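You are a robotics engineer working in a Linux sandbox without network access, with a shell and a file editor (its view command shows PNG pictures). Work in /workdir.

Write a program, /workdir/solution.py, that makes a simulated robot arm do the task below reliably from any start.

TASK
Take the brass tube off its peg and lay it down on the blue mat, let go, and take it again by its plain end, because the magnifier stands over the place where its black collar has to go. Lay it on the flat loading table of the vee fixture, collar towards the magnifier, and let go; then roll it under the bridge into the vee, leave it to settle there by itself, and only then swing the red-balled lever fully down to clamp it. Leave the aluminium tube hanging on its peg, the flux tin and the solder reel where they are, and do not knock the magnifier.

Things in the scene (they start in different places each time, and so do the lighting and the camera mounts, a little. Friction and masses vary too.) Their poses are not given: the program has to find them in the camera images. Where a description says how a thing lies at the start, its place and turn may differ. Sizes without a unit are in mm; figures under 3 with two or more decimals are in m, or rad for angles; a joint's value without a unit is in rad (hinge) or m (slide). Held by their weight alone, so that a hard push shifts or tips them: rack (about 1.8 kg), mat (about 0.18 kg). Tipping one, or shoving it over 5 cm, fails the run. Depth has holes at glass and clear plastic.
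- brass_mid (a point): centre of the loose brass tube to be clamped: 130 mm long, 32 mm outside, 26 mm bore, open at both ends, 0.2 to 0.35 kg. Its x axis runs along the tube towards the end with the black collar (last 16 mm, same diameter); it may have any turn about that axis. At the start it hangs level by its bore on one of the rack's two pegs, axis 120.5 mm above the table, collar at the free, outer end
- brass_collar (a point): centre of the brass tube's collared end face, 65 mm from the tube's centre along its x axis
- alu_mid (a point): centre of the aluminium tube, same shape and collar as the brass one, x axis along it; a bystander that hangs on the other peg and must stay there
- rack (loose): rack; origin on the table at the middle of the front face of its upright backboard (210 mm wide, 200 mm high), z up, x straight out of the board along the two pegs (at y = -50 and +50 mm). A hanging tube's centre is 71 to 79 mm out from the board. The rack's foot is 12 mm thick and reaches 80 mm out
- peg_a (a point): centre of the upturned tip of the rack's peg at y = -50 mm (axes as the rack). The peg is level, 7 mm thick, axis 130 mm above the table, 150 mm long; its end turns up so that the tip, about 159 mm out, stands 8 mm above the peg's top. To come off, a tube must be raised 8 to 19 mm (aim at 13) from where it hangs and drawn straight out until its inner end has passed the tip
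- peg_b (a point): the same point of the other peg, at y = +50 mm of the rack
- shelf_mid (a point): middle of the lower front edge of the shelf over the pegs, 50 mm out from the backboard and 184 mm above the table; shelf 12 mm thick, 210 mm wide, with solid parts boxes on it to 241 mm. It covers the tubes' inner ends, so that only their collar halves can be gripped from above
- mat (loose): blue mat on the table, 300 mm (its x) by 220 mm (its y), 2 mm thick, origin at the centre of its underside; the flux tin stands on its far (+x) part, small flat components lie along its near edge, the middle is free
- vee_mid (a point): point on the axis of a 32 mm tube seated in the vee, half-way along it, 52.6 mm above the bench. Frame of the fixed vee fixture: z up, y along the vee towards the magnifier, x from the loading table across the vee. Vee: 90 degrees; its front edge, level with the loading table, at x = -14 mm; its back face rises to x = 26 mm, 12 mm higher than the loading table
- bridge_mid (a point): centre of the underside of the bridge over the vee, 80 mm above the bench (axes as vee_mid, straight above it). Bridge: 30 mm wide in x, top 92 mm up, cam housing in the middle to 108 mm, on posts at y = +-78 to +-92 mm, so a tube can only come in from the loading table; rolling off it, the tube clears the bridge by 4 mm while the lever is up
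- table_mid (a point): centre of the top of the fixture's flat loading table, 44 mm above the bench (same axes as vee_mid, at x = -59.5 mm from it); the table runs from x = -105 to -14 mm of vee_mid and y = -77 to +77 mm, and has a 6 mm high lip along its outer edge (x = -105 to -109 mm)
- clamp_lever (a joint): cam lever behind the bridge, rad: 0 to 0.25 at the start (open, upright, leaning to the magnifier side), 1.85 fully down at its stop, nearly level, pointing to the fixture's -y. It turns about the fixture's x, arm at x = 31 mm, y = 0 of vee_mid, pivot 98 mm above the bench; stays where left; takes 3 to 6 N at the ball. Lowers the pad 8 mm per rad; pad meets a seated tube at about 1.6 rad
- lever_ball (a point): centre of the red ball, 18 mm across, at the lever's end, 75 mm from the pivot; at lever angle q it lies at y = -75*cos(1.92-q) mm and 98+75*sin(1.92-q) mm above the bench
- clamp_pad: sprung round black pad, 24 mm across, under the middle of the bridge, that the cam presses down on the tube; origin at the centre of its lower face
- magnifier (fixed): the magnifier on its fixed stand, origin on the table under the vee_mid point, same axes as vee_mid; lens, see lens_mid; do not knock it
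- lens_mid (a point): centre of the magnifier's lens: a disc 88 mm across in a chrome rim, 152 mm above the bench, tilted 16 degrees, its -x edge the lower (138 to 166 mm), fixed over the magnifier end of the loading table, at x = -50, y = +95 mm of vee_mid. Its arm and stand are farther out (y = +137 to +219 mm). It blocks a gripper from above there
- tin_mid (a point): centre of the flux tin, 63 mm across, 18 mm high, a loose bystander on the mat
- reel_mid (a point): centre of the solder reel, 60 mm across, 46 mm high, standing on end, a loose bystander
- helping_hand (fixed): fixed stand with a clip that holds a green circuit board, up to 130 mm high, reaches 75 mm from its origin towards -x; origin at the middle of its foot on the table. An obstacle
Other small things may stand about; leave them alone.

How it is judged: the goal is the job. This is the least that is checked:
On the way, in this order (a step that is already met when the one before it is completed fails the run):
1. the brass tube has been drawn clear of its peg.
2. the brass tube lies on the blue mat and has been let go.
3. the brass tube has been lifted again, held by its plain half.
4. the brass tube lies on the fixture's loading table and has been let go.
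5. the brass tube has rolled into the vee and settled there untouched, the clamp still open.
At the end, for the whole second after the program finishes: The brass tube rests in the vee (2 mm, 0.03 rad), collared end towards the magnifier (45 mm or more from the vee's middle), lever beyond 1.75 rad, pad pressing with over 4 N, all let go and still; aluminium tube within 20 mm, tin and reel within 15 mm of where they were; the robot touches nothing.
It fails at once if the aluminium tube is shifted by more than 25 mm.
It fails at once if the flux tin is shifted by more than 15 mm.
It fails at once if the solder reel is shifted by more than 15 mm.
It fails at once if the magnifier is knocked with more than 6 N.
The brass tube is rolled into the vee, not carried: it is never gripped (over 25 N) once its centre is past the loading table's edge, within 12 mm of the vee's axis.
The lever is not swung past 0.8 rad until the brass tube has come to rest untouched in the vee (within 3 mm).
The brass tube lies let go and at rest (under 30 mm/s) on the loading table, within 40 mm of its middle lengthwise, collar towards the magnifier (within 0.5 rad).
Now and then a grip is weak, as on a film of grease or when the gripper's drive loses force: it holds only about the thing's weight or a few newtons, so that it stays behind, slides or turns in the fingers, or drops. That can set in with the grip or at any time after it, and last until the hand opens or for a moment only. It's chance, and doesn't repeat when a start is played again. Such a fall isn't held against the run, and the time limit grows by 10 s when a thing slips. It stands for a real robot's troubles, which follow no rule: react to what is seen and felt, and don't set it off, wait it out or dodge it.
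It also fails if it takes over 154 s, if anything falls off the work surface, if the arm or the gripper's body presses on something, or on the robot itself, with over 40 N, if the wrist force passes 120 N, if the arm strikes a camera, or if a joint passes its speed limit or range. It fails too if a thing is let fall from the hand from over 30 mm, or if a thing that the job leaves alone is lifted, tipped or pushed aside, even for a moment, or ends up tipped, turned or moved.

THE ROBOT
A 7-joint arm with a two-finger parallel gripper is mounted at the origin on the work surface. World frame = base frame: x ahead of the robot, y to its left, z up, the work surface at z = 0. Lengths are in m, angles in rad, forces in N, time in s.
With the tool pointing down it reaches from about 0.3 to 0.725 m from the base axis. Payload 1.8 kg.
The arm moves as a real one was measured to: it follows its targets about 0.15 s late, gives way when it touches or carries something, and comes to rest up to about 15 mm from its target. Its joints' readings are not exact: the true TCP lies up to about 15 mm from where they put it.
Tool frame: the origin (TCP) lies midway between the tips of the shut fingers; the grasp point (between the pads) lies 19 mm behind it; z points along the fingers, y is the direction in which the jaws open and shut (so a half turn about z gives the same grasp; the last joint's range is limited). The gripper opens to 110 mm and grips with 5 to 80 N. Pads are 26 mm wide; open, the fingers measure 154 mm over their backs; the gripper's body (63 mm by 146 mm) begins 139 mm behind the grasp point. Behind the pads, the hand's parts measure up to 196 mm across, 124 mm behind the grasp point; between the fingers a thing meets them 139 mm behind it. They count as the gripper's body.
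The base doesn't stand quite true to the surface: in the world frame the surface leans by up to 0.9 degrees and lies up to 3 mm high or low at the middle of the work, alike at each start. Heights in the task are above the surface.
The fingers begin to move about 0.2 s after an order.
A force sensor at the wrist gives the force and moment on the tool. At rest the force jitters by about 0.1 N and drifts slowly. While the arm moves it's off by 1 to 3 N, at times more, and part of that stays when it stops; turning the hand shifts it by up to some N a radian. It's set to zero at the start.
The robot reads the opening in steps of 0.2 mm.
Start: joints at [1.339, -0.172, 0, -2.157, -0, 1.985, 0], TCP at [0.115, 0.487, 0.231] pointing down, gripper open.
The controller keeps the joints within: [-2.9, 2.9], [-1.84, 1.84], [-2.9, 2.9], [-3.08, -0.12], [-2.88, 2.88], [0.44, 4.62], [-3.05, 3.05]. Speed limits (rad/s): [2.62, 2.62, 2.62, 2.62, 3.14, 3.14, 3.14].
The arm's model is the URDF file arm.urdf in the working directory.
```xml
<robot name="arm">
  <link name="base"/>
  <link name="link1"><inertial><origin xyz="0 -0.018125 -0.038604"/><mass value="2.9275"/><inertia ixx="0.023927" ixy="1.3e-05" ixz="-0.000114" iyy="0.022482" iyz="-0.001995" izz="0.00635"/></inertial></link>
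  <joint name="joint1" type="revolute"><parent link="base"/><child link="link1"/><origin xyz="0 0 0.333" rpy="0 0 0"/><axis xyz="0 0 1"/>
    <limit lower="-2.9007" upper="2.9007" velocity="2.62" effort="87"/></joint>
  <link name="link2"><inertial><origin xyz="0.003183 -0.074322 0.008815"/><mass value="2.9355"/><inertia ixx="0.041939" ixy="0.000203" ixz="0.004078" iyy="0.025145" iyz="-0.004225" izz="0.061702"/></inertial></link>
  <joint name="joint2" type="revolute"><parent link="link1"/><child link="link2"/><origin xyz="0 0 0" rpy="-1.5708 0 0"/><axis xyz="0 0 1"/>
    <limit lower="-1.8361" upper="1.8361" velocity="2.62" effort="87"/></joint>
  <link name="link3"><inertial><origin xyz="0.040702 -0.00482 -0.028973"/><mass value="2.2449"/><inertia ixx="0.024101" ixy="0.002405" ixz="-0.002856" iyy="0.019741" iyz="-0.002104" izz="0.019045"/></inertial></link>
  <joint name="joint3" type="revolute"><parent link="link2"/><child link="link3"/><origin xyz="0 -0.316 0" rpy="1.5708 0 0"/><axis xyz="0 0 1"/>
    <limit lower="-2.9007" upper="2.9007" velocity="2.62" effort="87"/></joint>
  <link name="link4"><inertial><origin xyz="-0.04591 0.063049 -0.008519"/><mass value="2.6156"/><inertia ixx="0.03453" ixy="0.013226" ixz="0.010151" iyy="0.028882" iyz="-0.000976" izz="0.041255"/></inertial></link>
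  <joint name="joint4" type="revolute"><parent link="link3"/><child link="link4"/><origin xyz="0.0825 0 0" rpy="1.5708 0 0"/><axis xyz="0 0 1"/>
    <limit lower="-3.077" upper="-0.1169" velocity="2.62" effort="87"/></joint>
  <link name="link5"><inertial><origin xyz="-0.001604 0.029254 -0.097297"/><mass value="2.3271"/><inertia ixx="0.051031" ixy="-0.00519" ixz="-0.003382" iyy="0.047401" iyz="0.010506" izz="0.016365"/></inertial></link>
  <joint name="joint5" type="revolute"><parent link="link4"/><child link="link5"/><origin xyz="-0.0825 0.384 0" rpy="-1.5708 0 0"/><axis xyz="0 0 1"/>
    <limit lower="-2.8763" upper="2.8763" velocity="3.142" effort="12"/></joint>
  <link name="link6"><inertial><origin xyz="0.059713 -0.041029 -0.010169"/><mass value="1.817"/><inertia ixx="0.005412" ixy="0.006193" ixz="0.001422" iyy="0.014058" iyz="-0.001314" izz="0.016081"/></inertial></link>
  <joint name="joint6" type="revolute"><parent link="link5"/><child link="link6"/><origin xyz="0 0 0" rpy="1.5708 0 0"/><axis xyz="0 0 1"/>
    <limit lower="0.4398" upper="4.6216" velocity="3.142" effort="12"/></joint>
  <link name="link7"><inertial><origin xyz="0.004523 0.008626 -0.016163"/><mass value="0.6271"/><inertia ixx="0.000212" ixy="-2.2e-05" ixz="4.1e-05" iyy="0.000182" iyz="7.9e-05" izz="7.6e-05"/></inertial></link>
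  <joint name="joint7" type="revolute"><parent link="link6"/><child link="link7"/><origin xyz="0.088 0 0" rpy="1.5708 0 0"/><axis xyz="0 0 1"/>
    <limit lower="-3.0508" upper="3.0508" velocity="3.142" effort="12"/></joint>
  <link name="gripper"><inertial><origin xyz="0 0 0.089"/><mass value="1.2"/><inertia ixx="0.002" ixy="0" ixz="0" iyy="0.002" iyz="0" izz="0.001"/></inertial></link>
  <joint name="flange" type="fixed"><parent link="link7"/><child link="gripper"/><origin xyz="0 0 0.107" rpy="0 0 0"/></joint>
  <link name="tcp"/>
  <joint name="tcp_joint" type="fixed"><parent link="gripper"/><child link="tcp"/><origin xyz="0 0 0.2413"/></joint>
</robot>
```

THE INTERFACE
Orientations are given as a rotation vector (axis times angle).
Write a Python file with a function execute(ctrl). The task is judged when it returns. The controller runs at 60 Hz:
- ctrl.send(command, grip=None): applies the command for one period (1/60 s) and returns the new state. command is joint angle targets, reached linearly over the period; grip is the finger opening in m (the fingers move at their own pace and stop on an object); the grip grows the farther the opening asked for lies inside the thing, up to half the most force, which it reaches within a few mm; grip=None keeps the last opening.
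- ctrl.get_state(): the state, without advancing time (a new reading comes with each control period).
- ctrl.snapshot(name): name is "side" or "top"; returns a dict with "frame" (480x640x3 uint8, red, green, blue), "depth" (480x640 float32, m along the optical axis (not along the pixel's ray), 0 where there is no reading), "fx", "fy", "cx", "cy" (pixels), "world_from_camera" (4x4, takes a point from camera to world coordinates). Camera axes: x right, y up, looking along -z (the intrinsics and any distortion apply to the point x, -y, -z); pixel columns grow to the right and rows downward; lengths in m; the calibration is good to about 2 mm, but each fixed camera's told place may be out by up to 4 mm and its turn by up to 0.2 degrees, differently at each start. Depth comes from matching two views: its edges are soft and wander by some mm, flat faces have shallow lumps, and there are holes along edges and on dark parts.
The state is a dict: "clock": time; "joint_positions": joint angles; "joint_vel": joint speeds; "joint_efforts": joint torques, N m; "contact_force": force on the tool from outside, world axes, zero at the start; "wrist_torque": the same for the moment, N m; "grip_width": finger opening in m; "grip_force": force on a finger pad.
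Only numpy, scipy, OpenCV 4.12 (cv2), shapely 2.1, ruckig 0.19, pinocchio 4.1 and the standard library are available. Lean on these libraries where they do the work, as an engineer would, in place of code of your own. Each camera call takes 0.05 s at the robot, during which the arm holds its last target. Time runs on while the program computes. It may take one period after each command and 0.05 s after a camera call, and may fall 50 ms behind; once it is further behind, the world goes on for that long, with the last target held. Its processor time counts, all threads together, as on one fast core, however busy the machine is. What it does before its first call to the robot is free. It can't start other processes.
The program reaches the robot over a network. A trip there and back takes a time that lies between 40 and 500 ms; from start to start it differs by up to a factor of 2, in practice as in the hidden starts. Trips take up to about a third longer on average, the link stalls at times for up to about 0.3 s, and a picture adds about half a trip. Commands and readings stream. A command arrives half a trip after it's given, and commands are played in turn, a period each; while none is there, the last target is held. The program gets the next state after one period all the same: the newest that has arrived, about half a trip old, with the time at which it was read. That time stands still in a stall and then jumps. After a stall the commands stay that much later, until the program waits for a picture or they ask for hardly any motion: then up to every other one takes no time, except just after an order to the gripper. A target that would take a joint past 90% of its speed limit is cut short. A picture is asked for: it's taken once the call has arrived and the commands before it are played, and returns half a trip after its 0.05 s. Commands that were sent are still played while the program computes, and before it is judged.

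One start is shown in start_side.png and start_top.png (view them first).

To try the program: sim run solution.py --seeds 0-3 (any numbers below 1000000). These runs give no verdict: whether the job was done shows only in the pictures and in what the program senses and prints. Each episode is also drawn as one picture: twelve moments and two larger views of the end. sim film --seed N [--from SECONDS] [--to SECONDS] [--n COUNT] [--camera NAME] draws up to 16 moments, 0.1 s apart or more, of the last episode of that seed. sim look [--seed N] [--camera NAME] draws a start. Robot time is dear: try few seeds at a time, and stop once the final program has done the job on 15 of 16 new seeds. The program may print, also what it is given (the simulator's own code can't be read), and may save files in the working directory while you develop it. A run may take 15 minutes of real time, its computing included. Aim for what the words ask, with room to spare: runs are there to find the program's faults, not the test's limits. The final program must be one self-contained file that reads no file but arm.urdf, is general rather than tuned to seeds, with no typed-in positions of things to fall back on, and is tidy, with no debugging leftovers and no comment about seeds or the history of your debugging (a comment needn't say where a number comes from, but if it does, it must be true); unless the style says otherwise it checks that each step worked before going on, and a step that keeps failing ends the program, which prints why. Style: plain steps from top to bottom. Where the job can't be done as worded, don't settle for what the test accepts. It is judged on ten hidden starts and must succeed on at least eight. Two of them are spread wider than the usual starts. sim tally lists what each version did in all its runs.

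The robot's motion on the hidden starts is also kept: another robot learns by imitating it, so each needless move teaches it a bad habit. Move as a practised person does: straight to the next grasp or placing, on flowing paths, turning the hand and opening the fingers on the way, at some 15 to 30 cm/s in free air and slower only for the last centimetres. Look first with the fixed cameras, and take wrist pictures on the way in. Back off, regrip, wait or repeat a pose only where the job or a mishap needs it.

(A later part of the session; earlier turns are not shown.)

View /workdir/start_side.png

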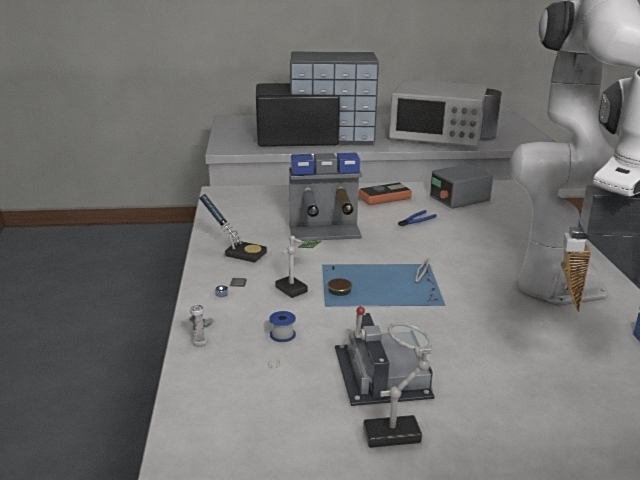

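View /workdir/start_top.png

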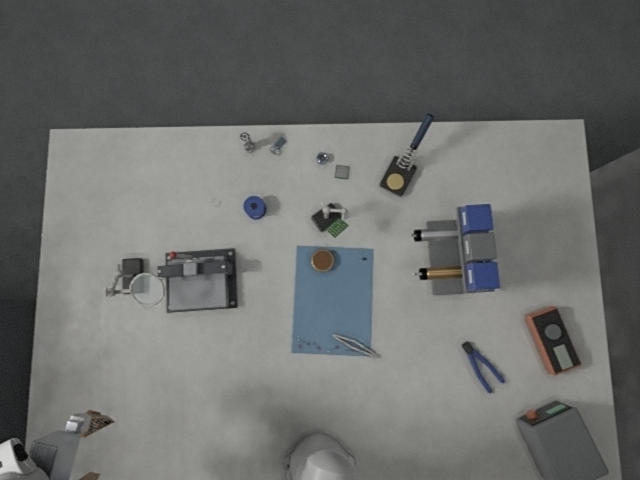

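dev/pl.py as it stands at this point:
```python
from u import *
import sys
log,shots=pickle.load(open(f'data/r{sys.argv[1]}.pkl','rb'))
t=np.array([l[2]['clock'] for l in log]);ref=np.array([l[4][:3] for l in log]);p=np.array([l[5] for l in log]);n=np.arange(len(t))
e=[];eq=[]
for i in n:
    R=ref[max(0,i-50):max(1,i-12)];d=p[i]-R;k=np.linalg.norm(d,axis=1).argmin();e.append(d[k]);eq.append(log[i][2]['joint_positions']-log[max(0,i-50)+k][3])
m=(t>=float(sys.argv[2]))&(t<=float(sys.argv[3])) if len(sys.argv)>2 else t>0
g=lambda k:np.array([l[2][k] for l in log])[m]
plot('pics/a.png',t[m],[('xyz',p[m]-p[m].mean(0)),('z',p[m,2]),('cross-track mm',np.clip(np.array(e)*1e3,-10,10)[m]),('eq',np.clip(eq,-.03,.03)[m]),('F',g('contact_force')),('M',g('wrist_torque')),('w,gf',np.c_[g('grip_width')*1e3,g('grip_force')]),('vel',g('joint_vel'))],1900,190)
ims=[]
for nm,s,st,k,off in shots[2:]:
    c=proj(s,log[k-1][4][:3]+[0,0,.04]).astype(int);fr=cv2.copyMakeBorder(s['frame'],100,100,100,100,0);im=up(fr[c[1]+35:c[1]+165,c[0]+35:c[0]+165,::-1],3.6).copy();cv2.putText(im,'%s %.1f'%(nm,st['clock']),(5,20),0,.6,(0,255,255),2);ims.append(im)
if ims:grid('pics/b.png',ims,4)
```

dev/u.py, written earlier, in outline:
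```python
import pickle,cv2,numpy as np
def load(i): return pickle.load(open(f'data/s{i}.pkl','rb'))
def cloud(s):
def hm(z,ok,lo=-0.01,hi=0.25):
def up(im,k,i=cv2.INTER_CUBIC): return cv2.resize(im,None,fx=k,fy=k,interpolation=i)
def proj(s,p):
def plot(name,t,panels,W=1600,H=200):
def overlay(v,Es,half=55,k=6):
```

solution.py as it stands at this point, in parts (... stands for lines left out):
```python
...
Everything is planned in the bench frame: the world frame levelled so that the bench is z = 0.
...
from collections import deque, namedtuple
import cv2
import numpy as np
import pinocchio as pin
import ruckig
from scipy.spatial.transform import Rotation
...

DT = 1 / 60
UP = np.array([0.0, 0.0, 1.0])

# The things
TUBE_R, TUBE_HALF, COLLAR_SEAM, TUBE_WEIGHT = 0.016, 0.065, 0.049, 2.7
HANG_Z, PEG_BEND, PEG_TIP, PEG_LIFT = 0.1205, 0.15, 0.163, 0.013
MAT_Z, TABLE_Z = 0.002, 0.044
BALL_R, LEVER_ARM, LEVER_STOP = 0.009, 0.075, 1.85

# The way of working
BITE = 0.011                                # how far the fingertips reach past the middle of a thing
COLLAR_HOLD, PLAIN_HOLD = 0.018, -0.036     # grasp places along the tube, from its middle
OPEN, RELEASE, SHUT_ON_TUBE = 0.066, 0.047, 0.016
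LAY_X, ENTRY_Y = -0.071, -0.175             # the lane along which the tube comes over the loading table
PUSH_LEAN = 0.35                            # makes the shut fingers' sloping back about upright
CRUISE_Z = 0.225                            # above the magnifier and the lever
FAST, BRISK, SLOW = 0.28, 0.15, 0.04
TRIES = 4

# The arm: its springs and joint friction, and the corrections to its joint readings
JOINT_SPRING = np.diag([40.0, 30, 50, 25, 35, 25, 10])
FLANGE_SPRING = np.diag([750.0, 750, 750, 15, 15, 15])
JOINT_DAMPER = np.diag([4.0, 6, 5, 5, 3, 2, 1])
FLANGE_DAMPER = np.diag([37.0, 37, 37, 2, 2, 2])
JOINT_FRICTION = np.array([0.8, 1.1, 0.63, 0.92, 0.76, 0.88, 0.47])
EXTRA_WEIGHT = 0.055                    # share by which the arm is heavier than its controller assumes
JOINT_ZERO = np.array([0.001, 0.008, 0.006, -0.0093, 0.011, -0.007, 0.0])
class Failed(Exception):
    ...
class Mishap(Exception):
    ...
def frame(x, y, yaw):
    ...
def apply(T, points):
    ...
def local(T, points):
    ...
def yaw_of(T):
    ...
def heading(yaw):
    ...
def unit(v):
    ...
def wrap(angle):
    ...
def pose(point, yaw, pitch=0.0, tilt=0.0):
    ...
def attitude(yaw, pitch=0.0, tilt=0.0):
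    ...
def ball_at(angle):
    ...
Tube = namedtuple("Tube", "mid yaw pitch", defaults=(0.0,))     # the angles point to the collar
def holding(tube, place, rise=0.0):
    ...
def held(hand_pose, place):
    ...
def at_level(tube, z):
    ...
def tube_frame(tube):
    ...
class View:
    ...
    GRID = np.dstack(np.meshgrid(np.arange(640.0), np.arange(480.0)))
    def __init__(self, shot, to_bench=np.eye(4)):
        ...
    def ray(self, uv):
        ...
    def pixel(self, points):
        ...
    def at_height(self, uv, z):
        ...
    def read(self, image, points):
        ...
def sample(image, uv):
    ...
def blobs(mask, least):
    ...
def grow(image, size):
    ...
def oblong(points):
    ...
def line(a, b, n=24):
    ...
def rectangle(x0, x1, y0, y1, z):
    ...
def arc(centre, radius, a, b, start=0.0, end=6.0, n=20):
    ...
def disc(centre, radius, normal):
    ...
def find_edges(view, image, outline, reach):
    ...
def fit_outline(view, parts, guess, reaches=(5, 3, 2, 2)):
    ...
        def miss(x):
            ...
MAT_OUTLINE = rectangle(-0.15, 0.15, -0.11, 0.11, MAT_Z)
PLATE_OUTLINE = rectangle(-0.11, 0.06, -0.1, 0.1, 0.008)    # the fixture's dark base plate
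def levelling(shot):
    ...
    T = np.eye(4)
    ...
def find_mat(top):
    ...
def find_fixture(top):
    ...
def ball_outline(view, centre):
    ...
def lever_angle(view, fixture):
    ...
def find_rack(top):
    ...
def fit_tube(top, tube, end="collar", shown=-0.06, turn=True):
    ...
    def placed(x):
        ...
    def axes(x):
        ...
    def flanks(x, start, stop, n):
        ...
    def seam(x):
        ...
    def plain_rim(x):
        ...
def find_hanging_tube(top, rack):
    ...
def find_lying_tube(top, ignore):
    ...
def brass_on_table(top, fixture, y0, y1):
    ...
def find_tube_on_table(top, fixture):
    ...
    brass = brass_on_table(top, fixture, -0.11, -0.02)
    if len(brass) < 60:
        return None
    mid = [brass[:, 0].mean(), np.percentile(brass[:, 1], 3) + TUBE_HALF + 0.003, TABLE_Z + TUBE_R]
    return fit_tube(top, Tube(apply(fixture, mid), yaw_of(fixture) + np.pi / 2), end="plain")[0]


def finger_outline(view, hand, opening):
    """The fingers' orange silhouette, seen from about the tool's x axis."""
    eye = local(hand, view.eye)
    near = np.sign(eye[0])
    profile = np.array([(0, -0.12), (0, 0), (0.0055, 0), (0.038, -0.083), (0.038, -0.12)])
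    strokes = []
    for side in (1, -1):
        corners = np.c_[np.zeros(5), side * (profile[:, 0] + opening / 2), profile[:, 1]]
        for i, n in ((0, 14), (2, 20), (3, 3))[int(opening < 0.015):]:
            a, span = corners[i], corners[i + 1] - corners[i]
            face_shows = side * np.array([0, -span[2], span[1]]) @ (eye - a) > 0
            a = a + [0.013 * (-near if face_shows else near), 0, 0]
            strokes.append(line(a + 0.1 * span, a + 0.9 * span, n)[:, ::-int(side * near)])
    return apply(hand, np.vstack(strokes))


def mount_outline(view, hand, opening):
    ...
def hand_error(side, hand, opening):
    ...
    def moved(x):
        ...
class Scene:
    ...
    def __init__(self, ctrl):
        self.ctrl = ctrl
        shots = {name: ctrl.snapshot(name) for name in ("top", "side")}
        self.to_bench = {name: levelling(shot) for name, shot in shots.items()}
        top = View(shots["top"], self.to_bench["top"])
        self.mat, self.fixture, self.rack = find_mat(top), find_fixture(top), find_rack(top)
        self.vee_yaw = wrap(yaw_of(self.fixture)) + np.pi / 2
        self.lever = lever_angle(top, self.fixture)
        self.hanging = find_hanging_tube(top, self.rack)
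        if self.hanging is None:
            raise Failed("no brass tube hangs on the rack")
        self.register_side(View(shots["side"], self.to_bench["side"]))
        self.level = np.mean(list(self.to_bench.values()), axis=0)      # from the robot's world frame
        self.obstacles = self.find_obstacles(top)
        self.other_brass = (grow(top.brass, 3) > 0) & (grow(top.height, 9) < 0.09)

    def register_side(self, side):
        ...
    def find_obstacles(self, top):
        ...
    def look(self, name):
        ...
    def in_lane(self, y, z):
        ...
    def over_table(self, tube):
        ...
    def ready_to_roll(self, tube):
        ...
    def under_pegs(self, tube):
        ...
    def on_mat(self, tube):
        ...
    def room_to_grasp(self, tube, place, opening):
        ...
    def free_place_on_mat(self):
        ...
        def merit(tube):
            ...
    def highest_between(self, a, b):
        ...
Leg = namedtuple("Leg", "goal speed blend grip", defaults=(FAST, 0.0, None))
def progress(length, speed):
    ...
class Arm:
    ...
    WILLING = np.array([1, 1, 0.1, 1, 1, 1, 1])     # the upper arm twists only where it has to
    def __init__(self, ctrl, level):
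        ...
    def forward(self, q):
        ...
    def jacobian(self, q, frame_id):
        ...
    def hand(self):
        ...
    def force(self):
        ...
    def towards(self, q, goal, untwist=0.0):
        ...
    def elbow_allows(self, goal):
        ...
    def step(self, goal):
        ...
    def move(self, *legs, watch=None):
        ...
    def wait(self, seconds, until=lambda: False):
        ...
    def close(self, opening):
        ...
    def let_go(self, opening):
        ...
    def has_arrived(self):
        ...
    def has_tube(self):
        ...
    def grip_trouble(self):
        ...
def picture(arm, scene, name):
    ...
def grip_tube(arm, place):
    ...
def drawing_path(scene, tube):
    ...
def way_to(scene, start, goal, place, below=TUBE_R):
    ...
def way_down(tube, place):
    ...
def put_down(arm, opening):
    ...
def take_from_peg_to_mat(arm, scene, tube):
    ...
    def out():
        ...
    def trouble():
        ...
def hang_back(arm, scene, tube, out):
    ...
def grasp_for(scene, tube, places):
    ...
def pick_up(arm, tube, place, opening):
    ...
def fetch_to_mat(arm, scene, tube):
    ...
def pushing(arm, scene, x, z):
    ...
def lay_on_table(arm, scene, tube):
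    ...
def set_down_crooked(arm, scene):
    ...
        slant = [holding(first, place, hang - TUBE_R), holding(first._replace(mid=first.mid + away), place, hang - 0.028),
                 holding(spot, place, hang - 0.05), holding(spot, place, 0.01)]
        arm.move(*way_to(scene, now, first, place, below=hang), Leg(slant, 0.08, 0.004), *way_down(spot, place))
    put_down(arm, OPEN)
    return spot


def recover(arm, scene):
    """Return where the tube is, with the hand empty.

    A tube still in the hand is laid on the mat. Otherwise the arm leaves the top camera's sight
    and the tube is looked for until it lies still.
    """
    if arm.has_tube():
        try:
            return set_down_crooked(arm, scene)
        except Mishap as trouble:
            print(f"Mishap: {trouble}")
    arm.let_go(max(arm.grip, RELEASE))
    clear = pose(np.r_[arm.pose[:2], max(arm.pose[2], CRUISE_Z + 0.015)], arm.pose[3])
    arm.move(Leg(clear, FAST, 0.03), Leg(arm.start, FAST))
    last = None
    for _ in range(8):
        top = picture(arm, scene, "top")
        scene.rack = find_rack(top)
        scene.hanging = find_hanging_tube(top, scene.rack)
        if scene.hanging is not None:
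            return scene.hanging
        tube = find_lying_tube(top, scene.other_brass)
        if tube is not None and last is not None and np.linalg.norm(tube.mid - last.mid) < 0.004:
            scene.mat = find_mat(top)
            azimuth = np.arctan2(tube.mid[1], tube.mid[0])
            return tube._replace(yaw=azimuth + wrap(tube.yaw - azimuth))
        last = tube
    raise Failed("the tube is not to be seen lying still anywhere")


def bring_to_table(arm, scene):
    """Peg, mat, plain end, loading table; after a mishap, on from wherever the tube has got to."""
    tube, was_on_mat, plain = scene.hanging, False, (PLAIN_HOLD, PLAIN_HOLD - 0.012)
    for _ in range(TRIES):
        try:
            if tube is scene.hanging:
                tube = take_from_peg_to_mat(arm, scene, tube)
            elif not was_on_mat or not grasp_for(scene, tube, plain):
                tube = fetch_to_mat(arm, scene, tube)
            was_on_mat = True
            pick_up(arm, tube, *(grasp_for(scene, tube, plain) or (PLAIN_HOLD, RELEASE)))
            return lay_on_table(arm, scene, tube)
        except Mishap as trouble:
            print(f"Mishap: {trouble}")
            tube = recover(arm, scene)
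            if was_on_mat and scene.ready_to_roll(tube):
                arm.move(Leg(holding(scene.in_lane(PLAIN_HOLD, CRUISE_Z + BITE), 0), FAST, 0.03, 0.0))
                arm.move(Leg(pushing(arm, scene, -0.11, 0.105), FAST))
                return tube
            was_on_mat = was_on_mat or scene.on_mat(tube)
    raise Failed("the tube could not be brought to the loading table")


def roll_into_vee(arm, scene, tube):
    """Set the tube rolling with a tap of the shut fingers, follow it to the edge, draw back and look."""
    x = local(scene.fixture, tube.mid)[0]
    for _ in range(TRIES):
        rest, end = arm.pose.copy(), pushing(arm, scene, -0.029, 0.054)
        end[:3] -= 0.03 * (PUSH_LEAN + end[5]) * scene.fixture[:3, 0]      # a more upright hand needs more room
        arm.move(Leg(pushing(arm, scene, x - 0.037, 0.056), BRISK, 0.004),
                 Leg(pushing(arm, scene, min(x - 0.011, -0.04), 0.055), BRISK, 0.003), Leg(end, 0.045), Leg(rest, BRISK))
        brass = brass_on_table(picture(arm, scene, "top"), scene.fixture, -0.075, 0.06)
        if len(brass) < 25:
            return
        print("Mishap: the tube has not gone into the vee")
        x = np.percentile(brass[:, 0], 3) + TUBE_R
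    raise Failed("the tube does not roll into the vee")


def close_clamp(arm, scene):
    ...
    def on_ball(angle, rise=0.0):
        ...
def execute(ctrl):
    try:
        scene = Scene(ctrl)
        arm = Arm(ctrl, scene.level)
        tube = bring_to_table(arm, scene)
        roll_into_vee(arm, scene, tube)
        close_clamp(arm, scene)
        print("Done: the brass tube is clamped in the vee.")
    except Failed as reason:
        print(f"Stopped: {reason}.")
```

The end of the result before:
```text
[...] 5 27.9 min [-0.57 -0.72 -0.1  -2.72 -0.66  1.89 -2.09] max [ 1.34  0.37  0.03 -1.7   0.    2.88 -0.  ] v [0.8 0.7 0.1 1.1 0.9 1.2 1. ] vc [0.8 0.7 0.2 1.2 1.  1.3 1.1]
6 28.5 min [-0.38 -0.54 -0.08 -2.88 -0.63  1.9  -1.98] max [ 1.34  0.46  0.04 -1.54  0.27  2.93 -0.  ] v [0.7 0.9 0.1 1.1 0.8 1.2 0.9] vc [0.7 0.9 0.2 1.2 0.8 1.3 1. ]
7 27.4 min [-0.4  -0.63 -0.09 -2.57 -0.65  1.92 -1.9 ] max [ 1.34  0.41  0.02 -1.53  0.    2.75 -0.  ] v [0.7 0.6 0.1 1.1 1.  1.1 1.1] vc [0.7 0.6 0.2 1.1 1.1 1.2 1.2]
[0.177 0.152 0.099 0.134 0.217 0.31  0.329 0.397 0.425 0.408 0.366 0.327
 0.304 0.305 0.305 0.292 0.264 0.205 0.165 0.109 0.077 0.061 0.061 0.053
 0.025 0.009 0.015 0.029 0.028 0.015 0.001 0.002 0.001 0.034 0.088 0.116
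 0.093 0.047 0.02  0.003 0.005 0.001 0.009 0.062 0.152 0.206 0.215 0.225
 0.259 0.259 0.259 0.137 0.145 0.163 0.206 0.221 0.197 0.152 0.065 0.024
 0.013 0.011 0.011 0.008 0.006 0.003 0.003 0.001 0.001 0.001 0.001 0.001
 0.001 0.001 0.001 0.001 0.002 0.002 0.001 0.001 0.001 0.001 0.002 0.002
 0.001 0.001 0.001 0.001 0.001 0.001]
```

```bash
cd /workdir && cat > dev/fault.sh <<'E'
# usage: fault.sh seed "{grip_index:(start,duration,cmd),...}"
cd /workdir; cat solution.py dev/wrap.txt > dev/logged.py; cat >> dev/logged.py <<F
_n=[0,None,False];_F=$2
def FAULT(a,g):
    held=a.place is not None or a.drag>0
    if held and not _n[2]:_n[0]+=1;_n[1]=0
    _n[2]=held
    if held:_n[1]+=1/60
    f=_F.get('ball' if a.drag>0 else _n[0])
    if held and f and f[0]<_n[1]<f[0]+f[1]:
        if a.drag>0:_n.append(1)
        return f[2]
    if not held and len(_n)>3:_F.pop('ball',None)
    return g
F
sim run dev/logged.py --seeds $1 > dev/out.txt 2>&1
awk '/^seed [0-9]+:/{s=$2;sub(":","",s)} /LOG/{system("mv "$2" data/r"s".pkl");next} {print}' dev/out.txt
E
sh dev/fault.sh 4 "{1:(0.5,99,0.0312),3:(0.9,0.3,0.0312),'ball':(0.6,99,0.04)}"; sim tally | tail -2
```

```text
seed 4: ran (72.13 s, 0.31 s of it while the program computed)
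  peaks (forces smoothed over 0.04 s; joint_speed as a share of its limit): {'wrist_N': 24.49, 'joint_speed': 0.39}
  printed:
    6.8 hand_error [-0.2  0.  -6.1] | trk [-1.1  0.7  0. ] F [ 0.3 -0.9  0.6] w 66.0 0
    8.8 close  | trk [-0.3  0.3  0.3] F [0.1 0.2 0.3] w 29.1 40
    12.4 let_go z 122.4 | trk [ 0.8 -0.7 -7.3] F [ 0.3 -0.2  0.9] w 31.3 2
    Mishap: the tube slips in the fingers
    12.7 let_go z 122.4 | trk [-0.  -0.2 -5.4] F [ 0.1  0.2 -0.5] w 63.8 0
    18.0 recover (array([ 0.4454, -0.329 ,  0.1205]), np.float64(1.4)) | trk [ 0.1  5.2 -0.3] F [-0.1 -0.2 -0.1] w 66.0 0
    23.2 hand_error [-0.  0. -0.] | trk [-0.9  0.6  0.1] F [ 0.7  0.4 -0.5] w 66.0 0
    25.1 close  | trk [-0.   0.3  0.2] F [ 0.5 -0.   0.1] w 29.1 40
    30.7 let_go z 5.5 | trk [-0.8  0.8 -0.3] F [ 0.2  0.4 -0. ] w 29.1 40
    33.3 close  | trk [-0.8  0.5  0.2] F [-0.1  0.   0.8] w 29.1 40
    Mishap: the tube slips in the fingers
    40.9 let_go z 10.9 | trk [ 1.5 -0.4 -0.4] F [-0.3 -0.8  5.1] w 29.1 40
    40.9 recover (array([0.4992, 0.0388, 0.018 ]), np.float64(1.57)) | trk [ 1.5 -0.4 -0.4] F [-0.3 -0.8  5.1] w 29.1 40
    43.2 close  | trk [-0.6  0.4 -0.2] F [-0.1 -0.2  0.4] w 29.1 40
    47.6 let_go z 48.4 | trk [-0.3  1.9  0. ] F [-0.3 -0.7  2.4] w 29.1 40
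    50.3 brass_on_table 399 | trk [-0.1  1.2 -0. ] F [ 0.  -0.2 -0.3] w 0.5 0
    50.3 find_tube_on_table (array([-68.4,  -0.9,  60. ]), np.float64(-0.005), 'lean -0.35') | trk [-0.1  1.2 -0. ] F [ 0.  -0.2 -0.3] w 0.5 0
    54.8 brass_on_table 0 | trk [-0.   1.2  0.1] F [ 0.6 -0.1 -0.3] w 0.5 0
    58.2 close  | trk [-2.   1.4 -0.2] F [-1.6 -0.5  1.2] w 12.7 40
    63.1 lever_angle 0.721 | trk [-1.2  2.1  0.6] F [ 0.2 -0.6 -1. ] w 28.0 0
    Mishap: the lever has stayed at 0.72 rad
    65.9 close  | trk [-1.6  2.5  0.4] F [-3.8 -2.   4.4] w 12.7 40
    70.4 lever_angle 1.897 | trk [-0.2  0.3  0.6] F [-0.  -0.5 -0.9] w 28.0 0
    Done: the brass tube is clamped in the vee.
seed 4 drawn, picture: /workdir/pics/film_28_4.png
1 run
version 10, dev/logged.py: 1 runs, on seeds 4; peak wrist force 24 N, highest fall 1 mm, largest shift of a thing to be left alone 0 mm
The program as it stands hasn't run.
```

View /workdir/pics/film_28_4.png

```bash
cd /workdir && sim film --seed 4 --from 34 --to 43 --n 16 --camera side; python dev/pl.py 4 33 49
```

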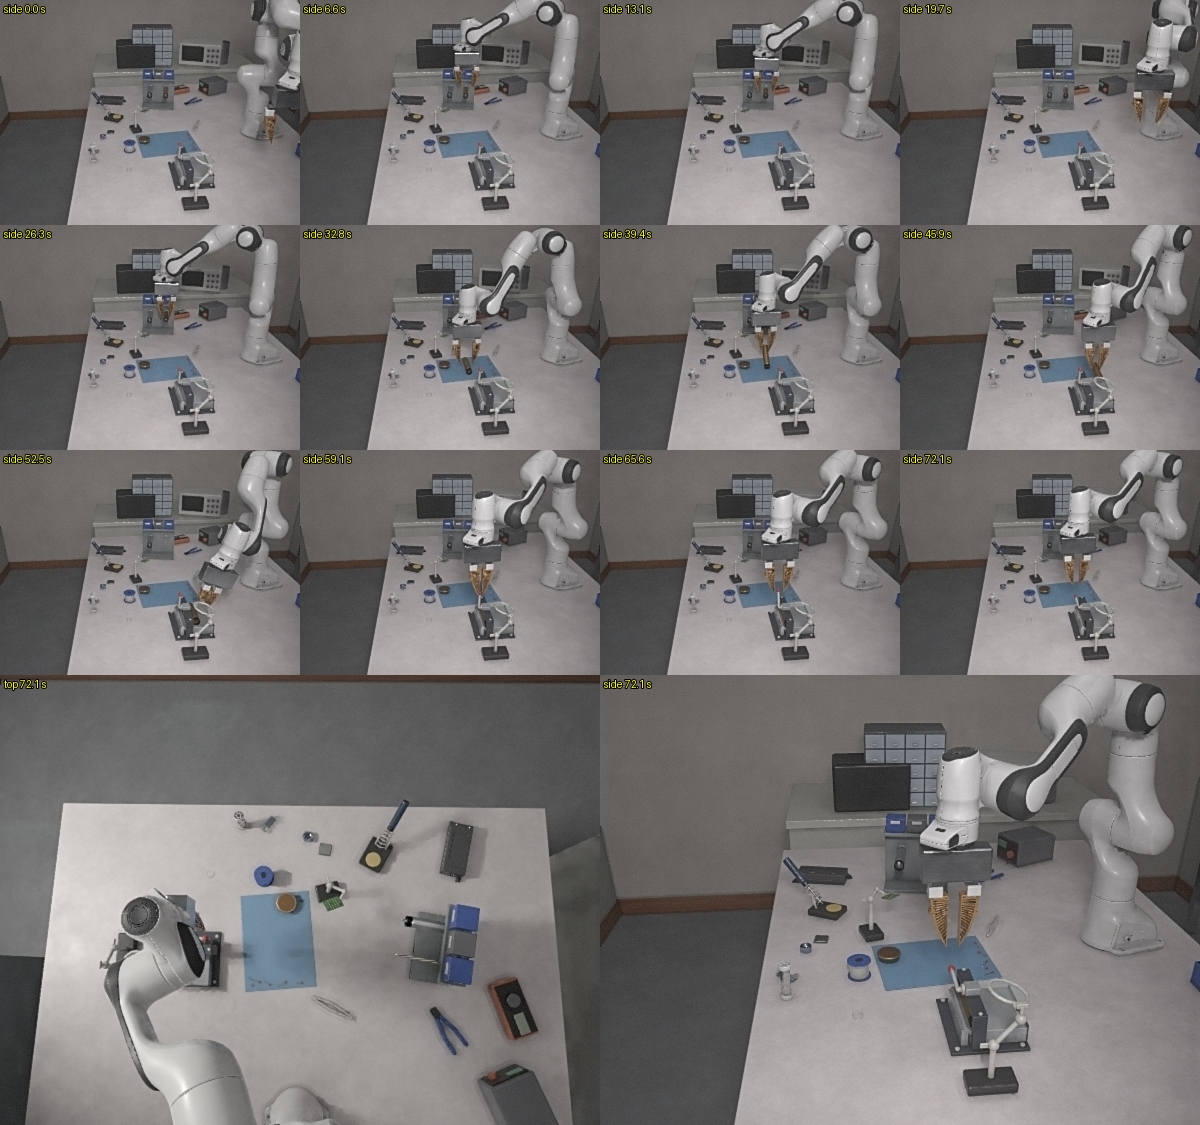

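```text
picture: /workdir/pics/part_3_4.png
```

View /workdir/pics/a.png

```bash
cd /workdir && cat > dev/vee.py <<'E'
import sys;sys.path.insert(0,'dev');sys.path.insert(0,'.')
from u import *
import solution as S
ims=[]
for seed in sys.argv[1:]:
    log,shots=pickle.load(open(f'data/r{seed}.pkl','rb'))
    class C:
        def snapshot(s,n):return [x[1] for x in shots if x[0]==n][0]
    sc=S.Scene(C())
    for n,k in (('side',0),('side',-1),('top',0),('top',-1)):
        sh=[x[1] for x in shots if x[0]==n][k];v=S.View(sh,sc.to_bench[n]);v.rgb=sh['frame']
        ims.append(overlay(v,[S.apply(sc.fixture,np.array([[0,-.065,.0526],[0,.065,.0526]]))],half=55,k=4))
grid('pics/b.png',ims,4)
E
python dev/vee.py 4 1 3 6
```

View /workdir/pics/b.png

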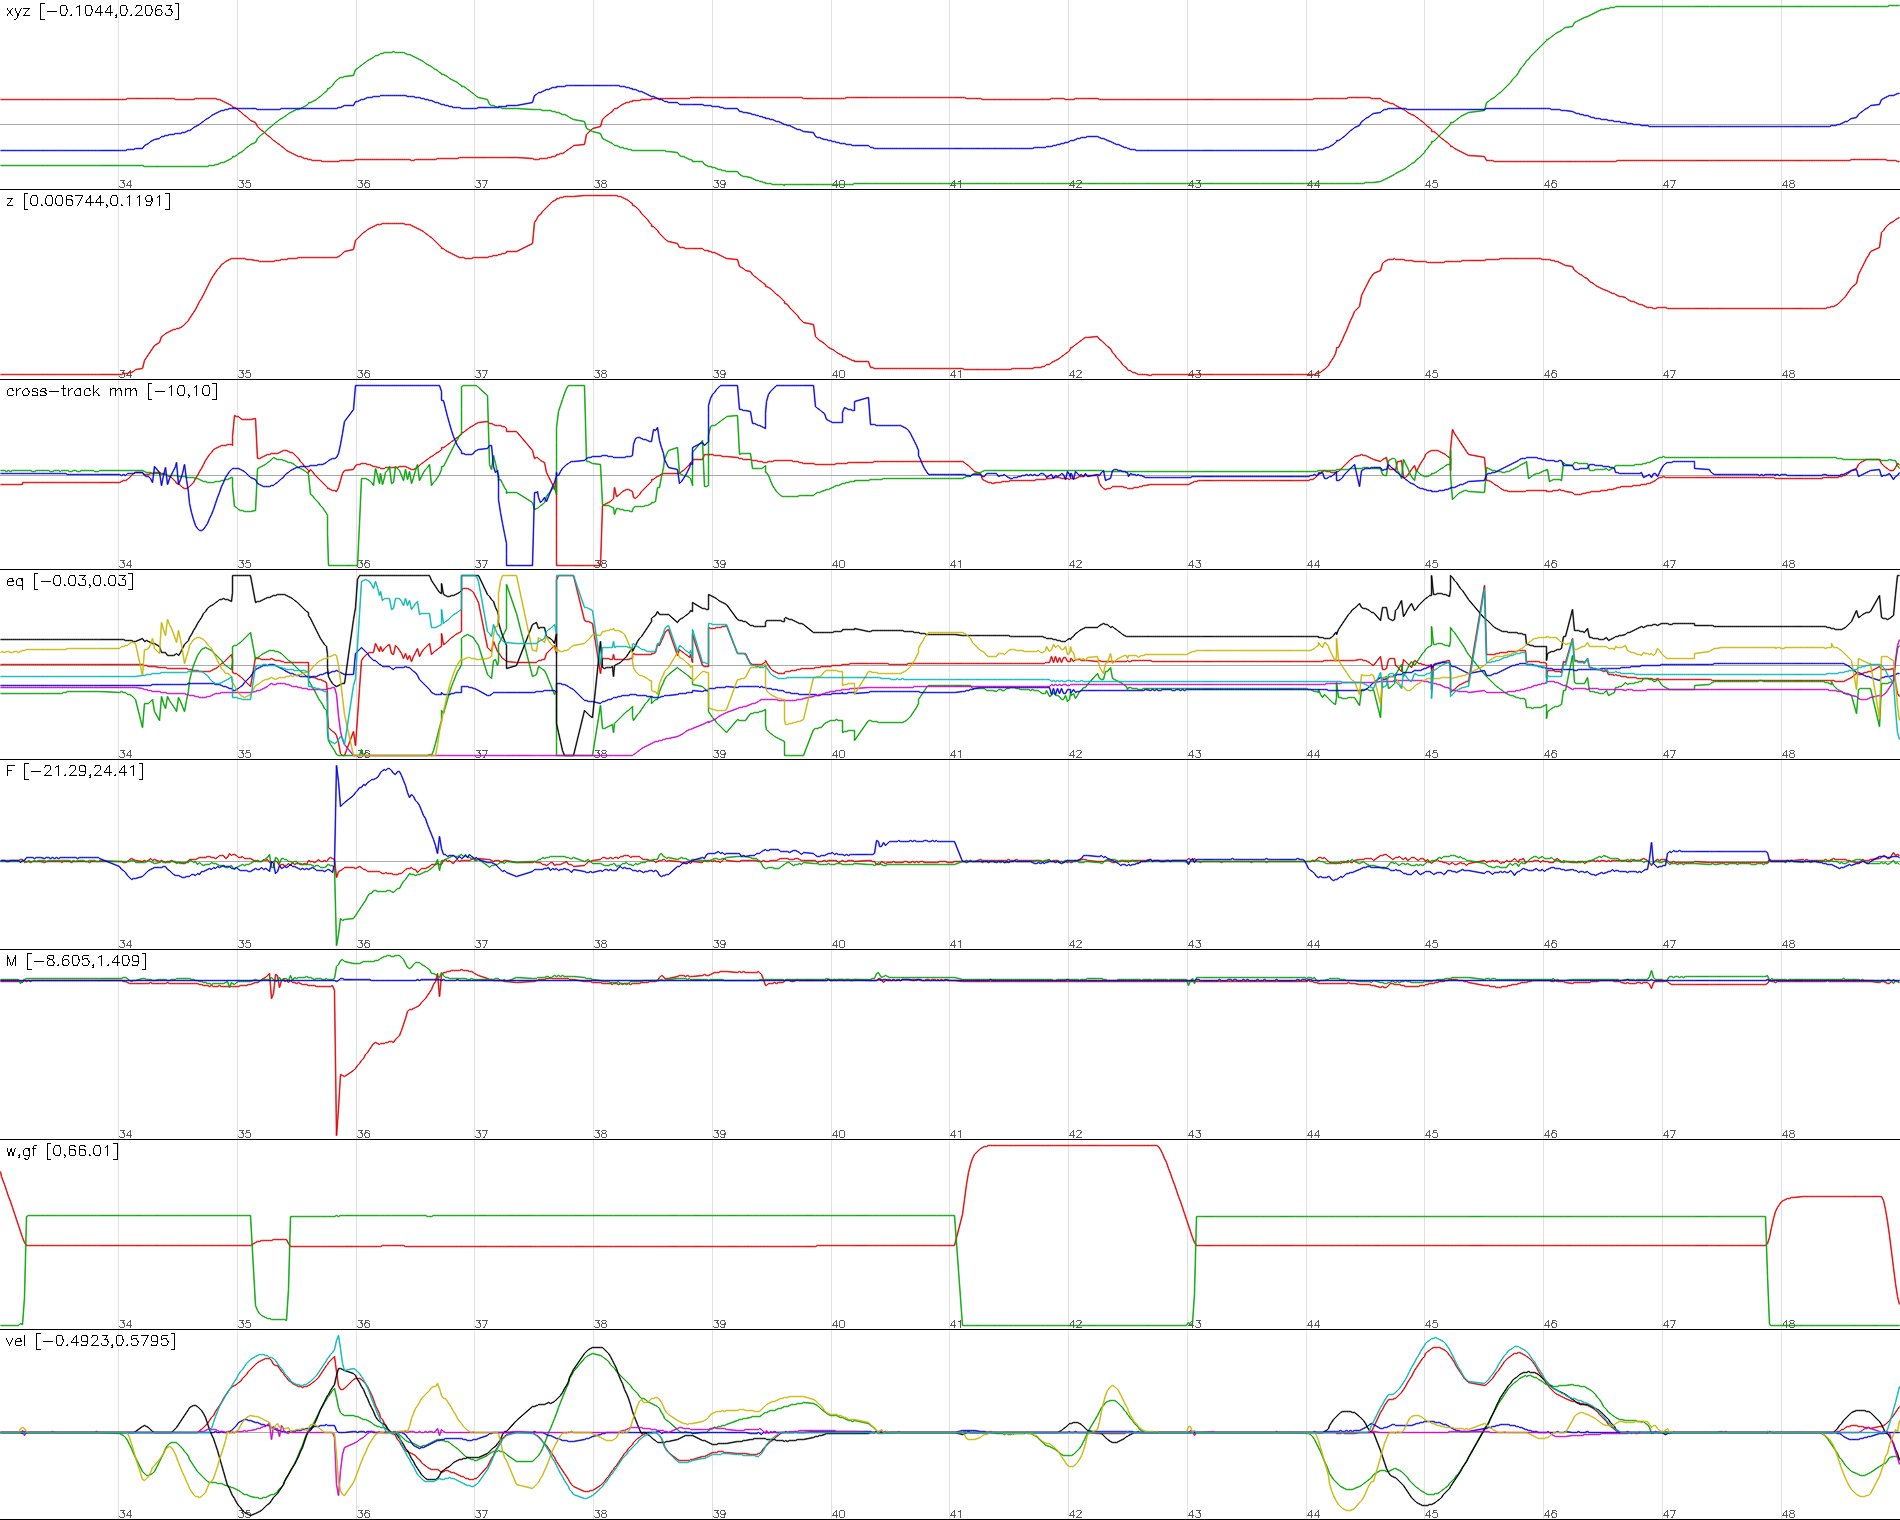

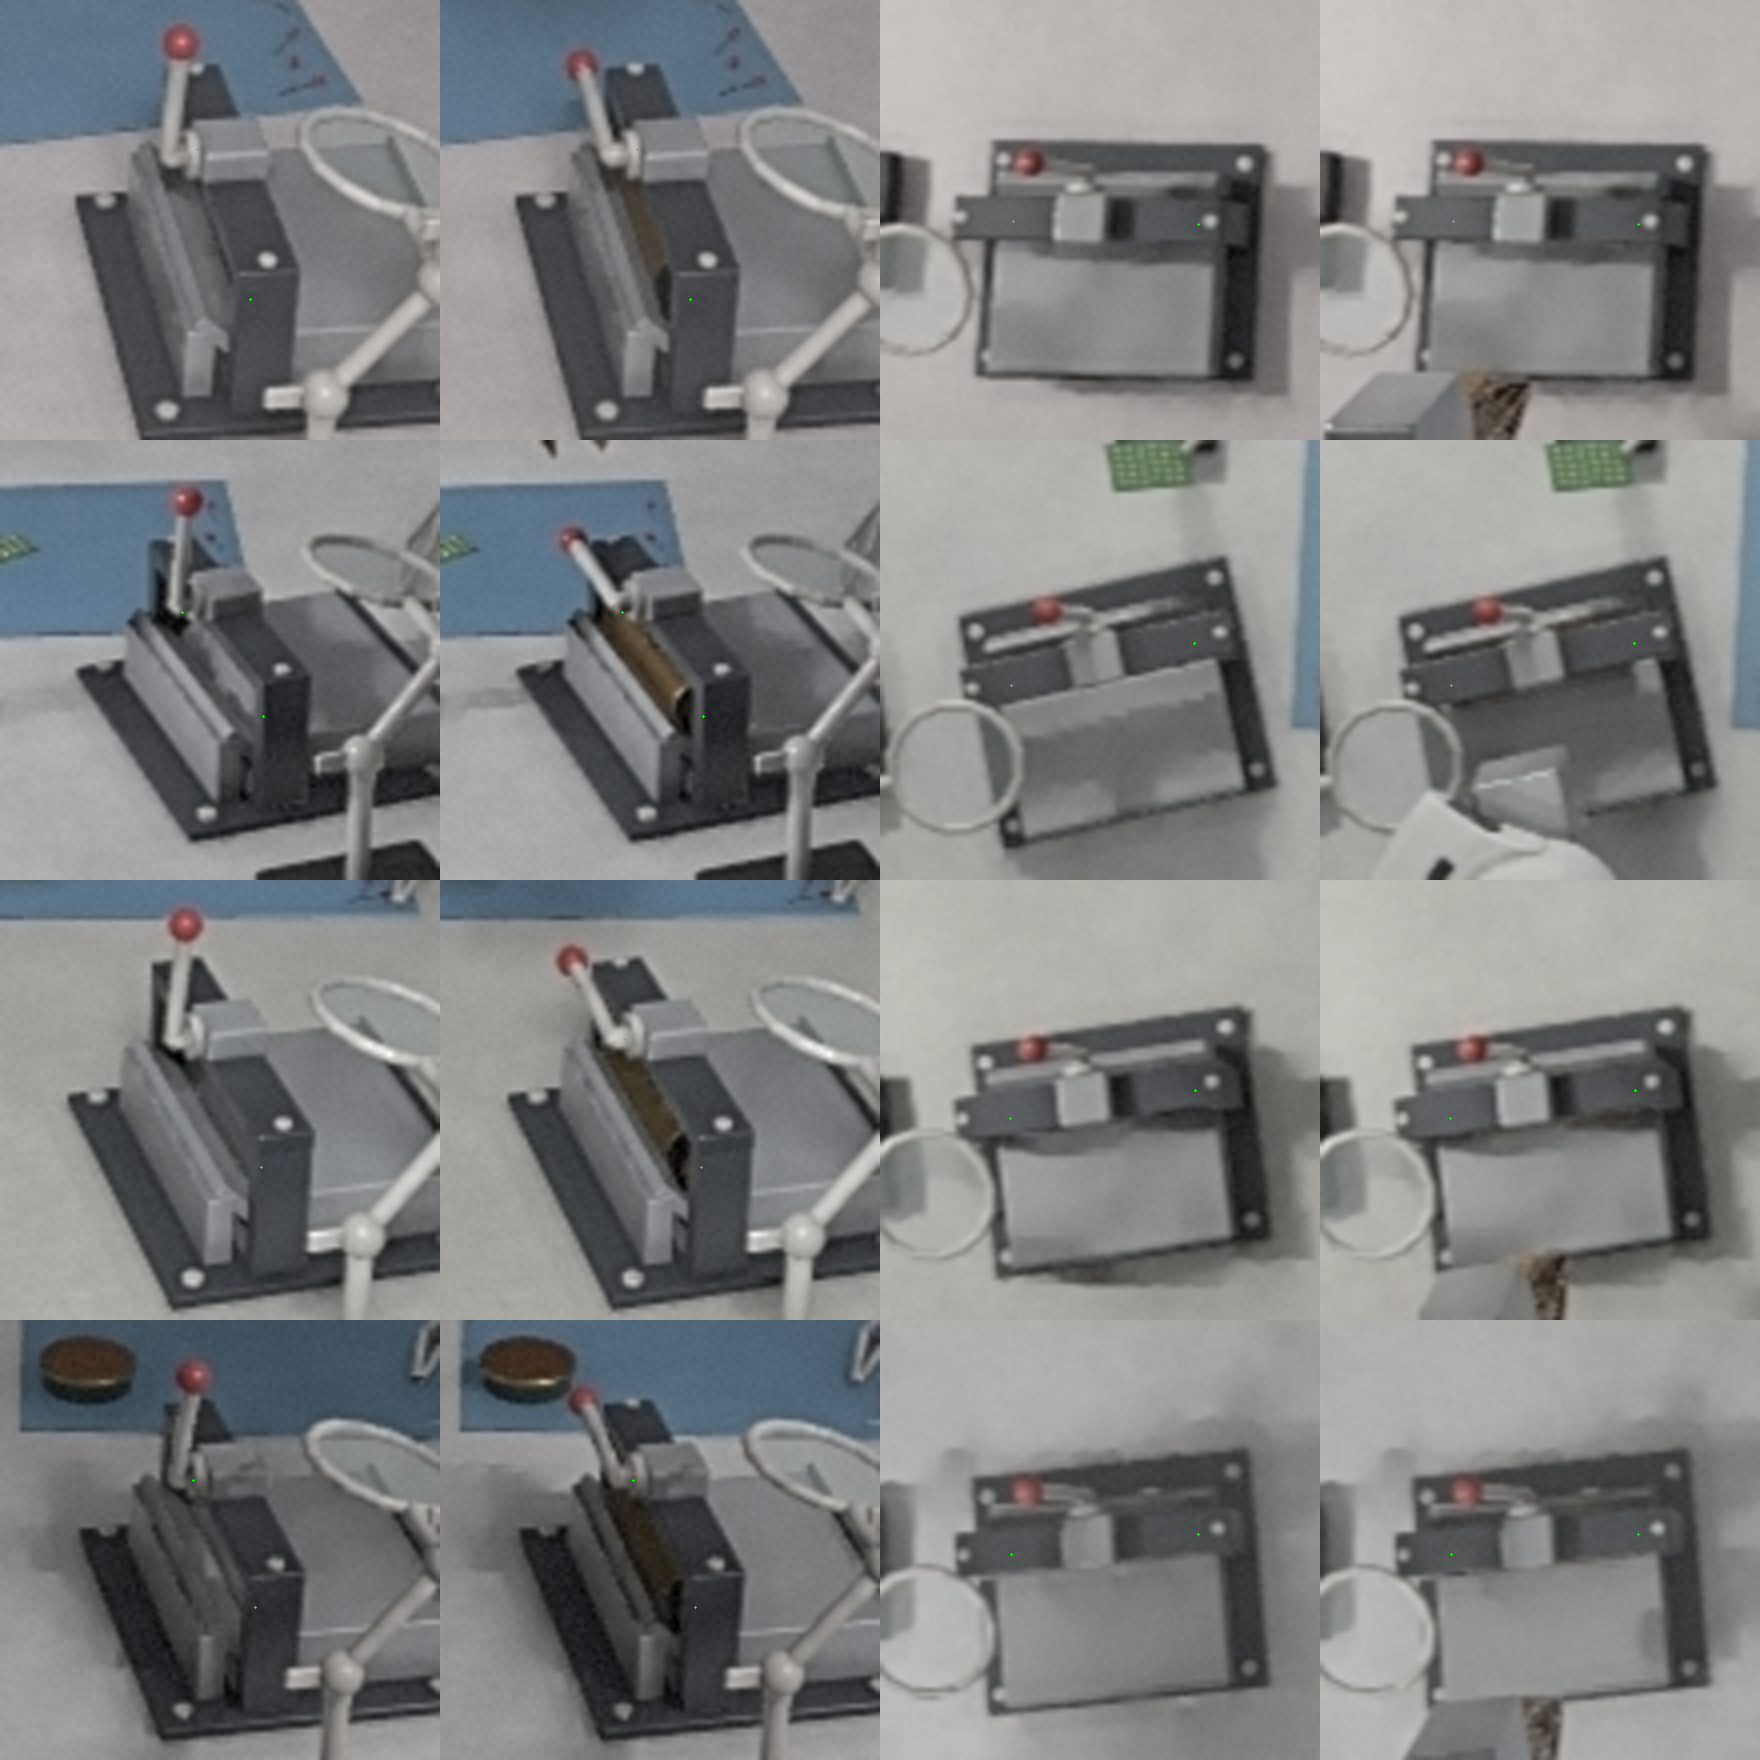

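```bash
cd /workdir && python - <<'E'
s=open('solution.py').read()
def rep(a,b):
    global s
    assert s.count(a)==1,(s.count(a),a);s=s.replace(a,b)
rep("MAT_Z, TABLE_Z = 0.002, 0.044","MAT_Z, TABLE_Z, VEE_Z = 0.002, 0.044, 0.0526")
rep("FAST, BRISK","LOOKOUT = np.array([0.32, 0.0, 0.24])       # with the hand drawn back here, the top camera sees the work\nFAST, BRISK")
rep('''def finger_outline(''','''def shows_in_vee(side, fixture):
    """Whether brass shows between the bridge and the vee's back face."""
    flank = apply(fixture, line((0.0145, 0.0, VEE_Z + 0.007), (0.0145, 0.04, VEE_Z + 0.007))[:, 0])
    return np.median(side.read(side.orange / (0.05 - side.dark), flank)) > 0.2


def finger_outline(''')
rep("""        self.lever = lever_angle(top""","""        self.seated = Tube(apply(self.fixture, VEE_Z * UP), self.vee_yaw)
        self.lever = lever_angle(top""")
a=s.index("def recover(");b=s.index("def bring_to_table")
s=s[:a]+'''def search(arm, scene):
    """Where the tube hangs, is seated or has come to lie still; None if it is not to be seen."""
    last = None
    for _ in range(6):
        top = picture(arm, scene, "top")
        tube = find_lying_tube(top, scene.other_brass)
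        if tube is None:
            scene.rack = find_rack(top)
            scene.hanging = find_hanging_tube(top, scene.rack)
            if scene.hanging is not None:
                return scene.hanging
            return scene.seated if shows_in_vee(scene.look("side"), scene.fixture) else None
        if last is not None and np.linalg.norm(tube.mid - last.mid) < 0.004:
            azimuth = np.arctan2(tube.mid[1], tube.mid[0])
            return tube._replace(yaw=azimuth + wrap(tube.yaw - azimuth))
        last = tube
    return None


def recover(arm, scene):
    """Return where the tube is, with the hand empty: lay it on the mat, or draw back and look for it."""
    if arm.has_tube():
        try:
            return set_down_crooked(arm, scene)
        except Mishap as trouble:
            print(f"Mishap: {trouble}")
    arm.let_go(max(arm.grip, RELEASE))
    rise = [Leg(pose(np.r_[arm.pose[:2], LOOKOUT[2]], arm.pose[3]), FAST, 0.03)]
    for legs in (rise + [Leg(pose(LOOKOUT, scene.vee_yaw))], [Leg(arm.start)], []):
        arm.move(*legs)
        tube = search(arm, scene)
        if tube is not None:
            return tube
    raise Failed("the tube is not to be seen lying still anywhere")


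'''+s[b:]
rep("""            if was_on_mat and scene.ready_to_roll(tube):
                arm.move(Leg(holding(scene.in_lane(PLAIN_HOLD, CRUISE_Z + BITE), 0), FAST, 0.03, 0.0))
                arm.move(Leg(pushing(arm, scene, -0.11, 0.105), FAST))
                return tube
""","""            if tube is scene.seated:
                print("The tube has rolled into the vee by itself.")
                return tube
            if was_on_mat and scene.ready_to_roll(tube):
                above = pose(apply(scene.fixture, [-0.11, -0.003, CRUISE_Z]), scene.vee_yaw)
                arm.move(Leg(above, FAST, 0.03, 0.0), Leg(pushing(arm, scene, -0.11, 0.105)))
                return tube
""")
rep("""        roll_into_vee(arm, scene, tube)
        close""","""        if tube is not scene.seated:
            roll_into_vee(arm, scene, tube)
        close""")
open('solution.py','w').write(s)
E
cat > dev/vee2.py <<'E'
import sys;sys.path.insert(0,'dev');sys.path.insert(0,'.')
from u import *
import solution as S
for seed in sys.argv[1:]:
    log,shots=pickle.load(open(f'data/r{seed}.pkl','rb'))
    class C:
        def snapshot(s,n):return [x[1] for x in shots if x[0]==n][0]
    sc=S.Scene(C());out=[]
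    for k in (0,1,-1):
        v=S.View([x[1] for x in shots if x[0]=='side'][k],sc.to_bench['side'])
        f=S.apply(sc.fixture,S.line((0.0145,0,.0596),(.0145,.04,.0596))[:,0]);out.append(np.median(v.read(v.orange/(.05-v.dark),f)))
    top=S.View(shots[0][1],sc.to_bench['top'])
    print(seed,np.round(out,2),S.find_lying_tube(top,sc.other_brass))
E
python dev/vee2.py 0 1 2 3 4 5 6 7
```

```text
0 [0.   0.   0.33] None
1 [0.   0.   0.47] None
2 [0.  0.  0.2] None
3 [0.   0.   0.35] None
4 [0.   0.   0.21] None
5 [0.   0.   0.38] None
6 [0.   0.   0.36] None
7 [0. 0. 0.] None
```

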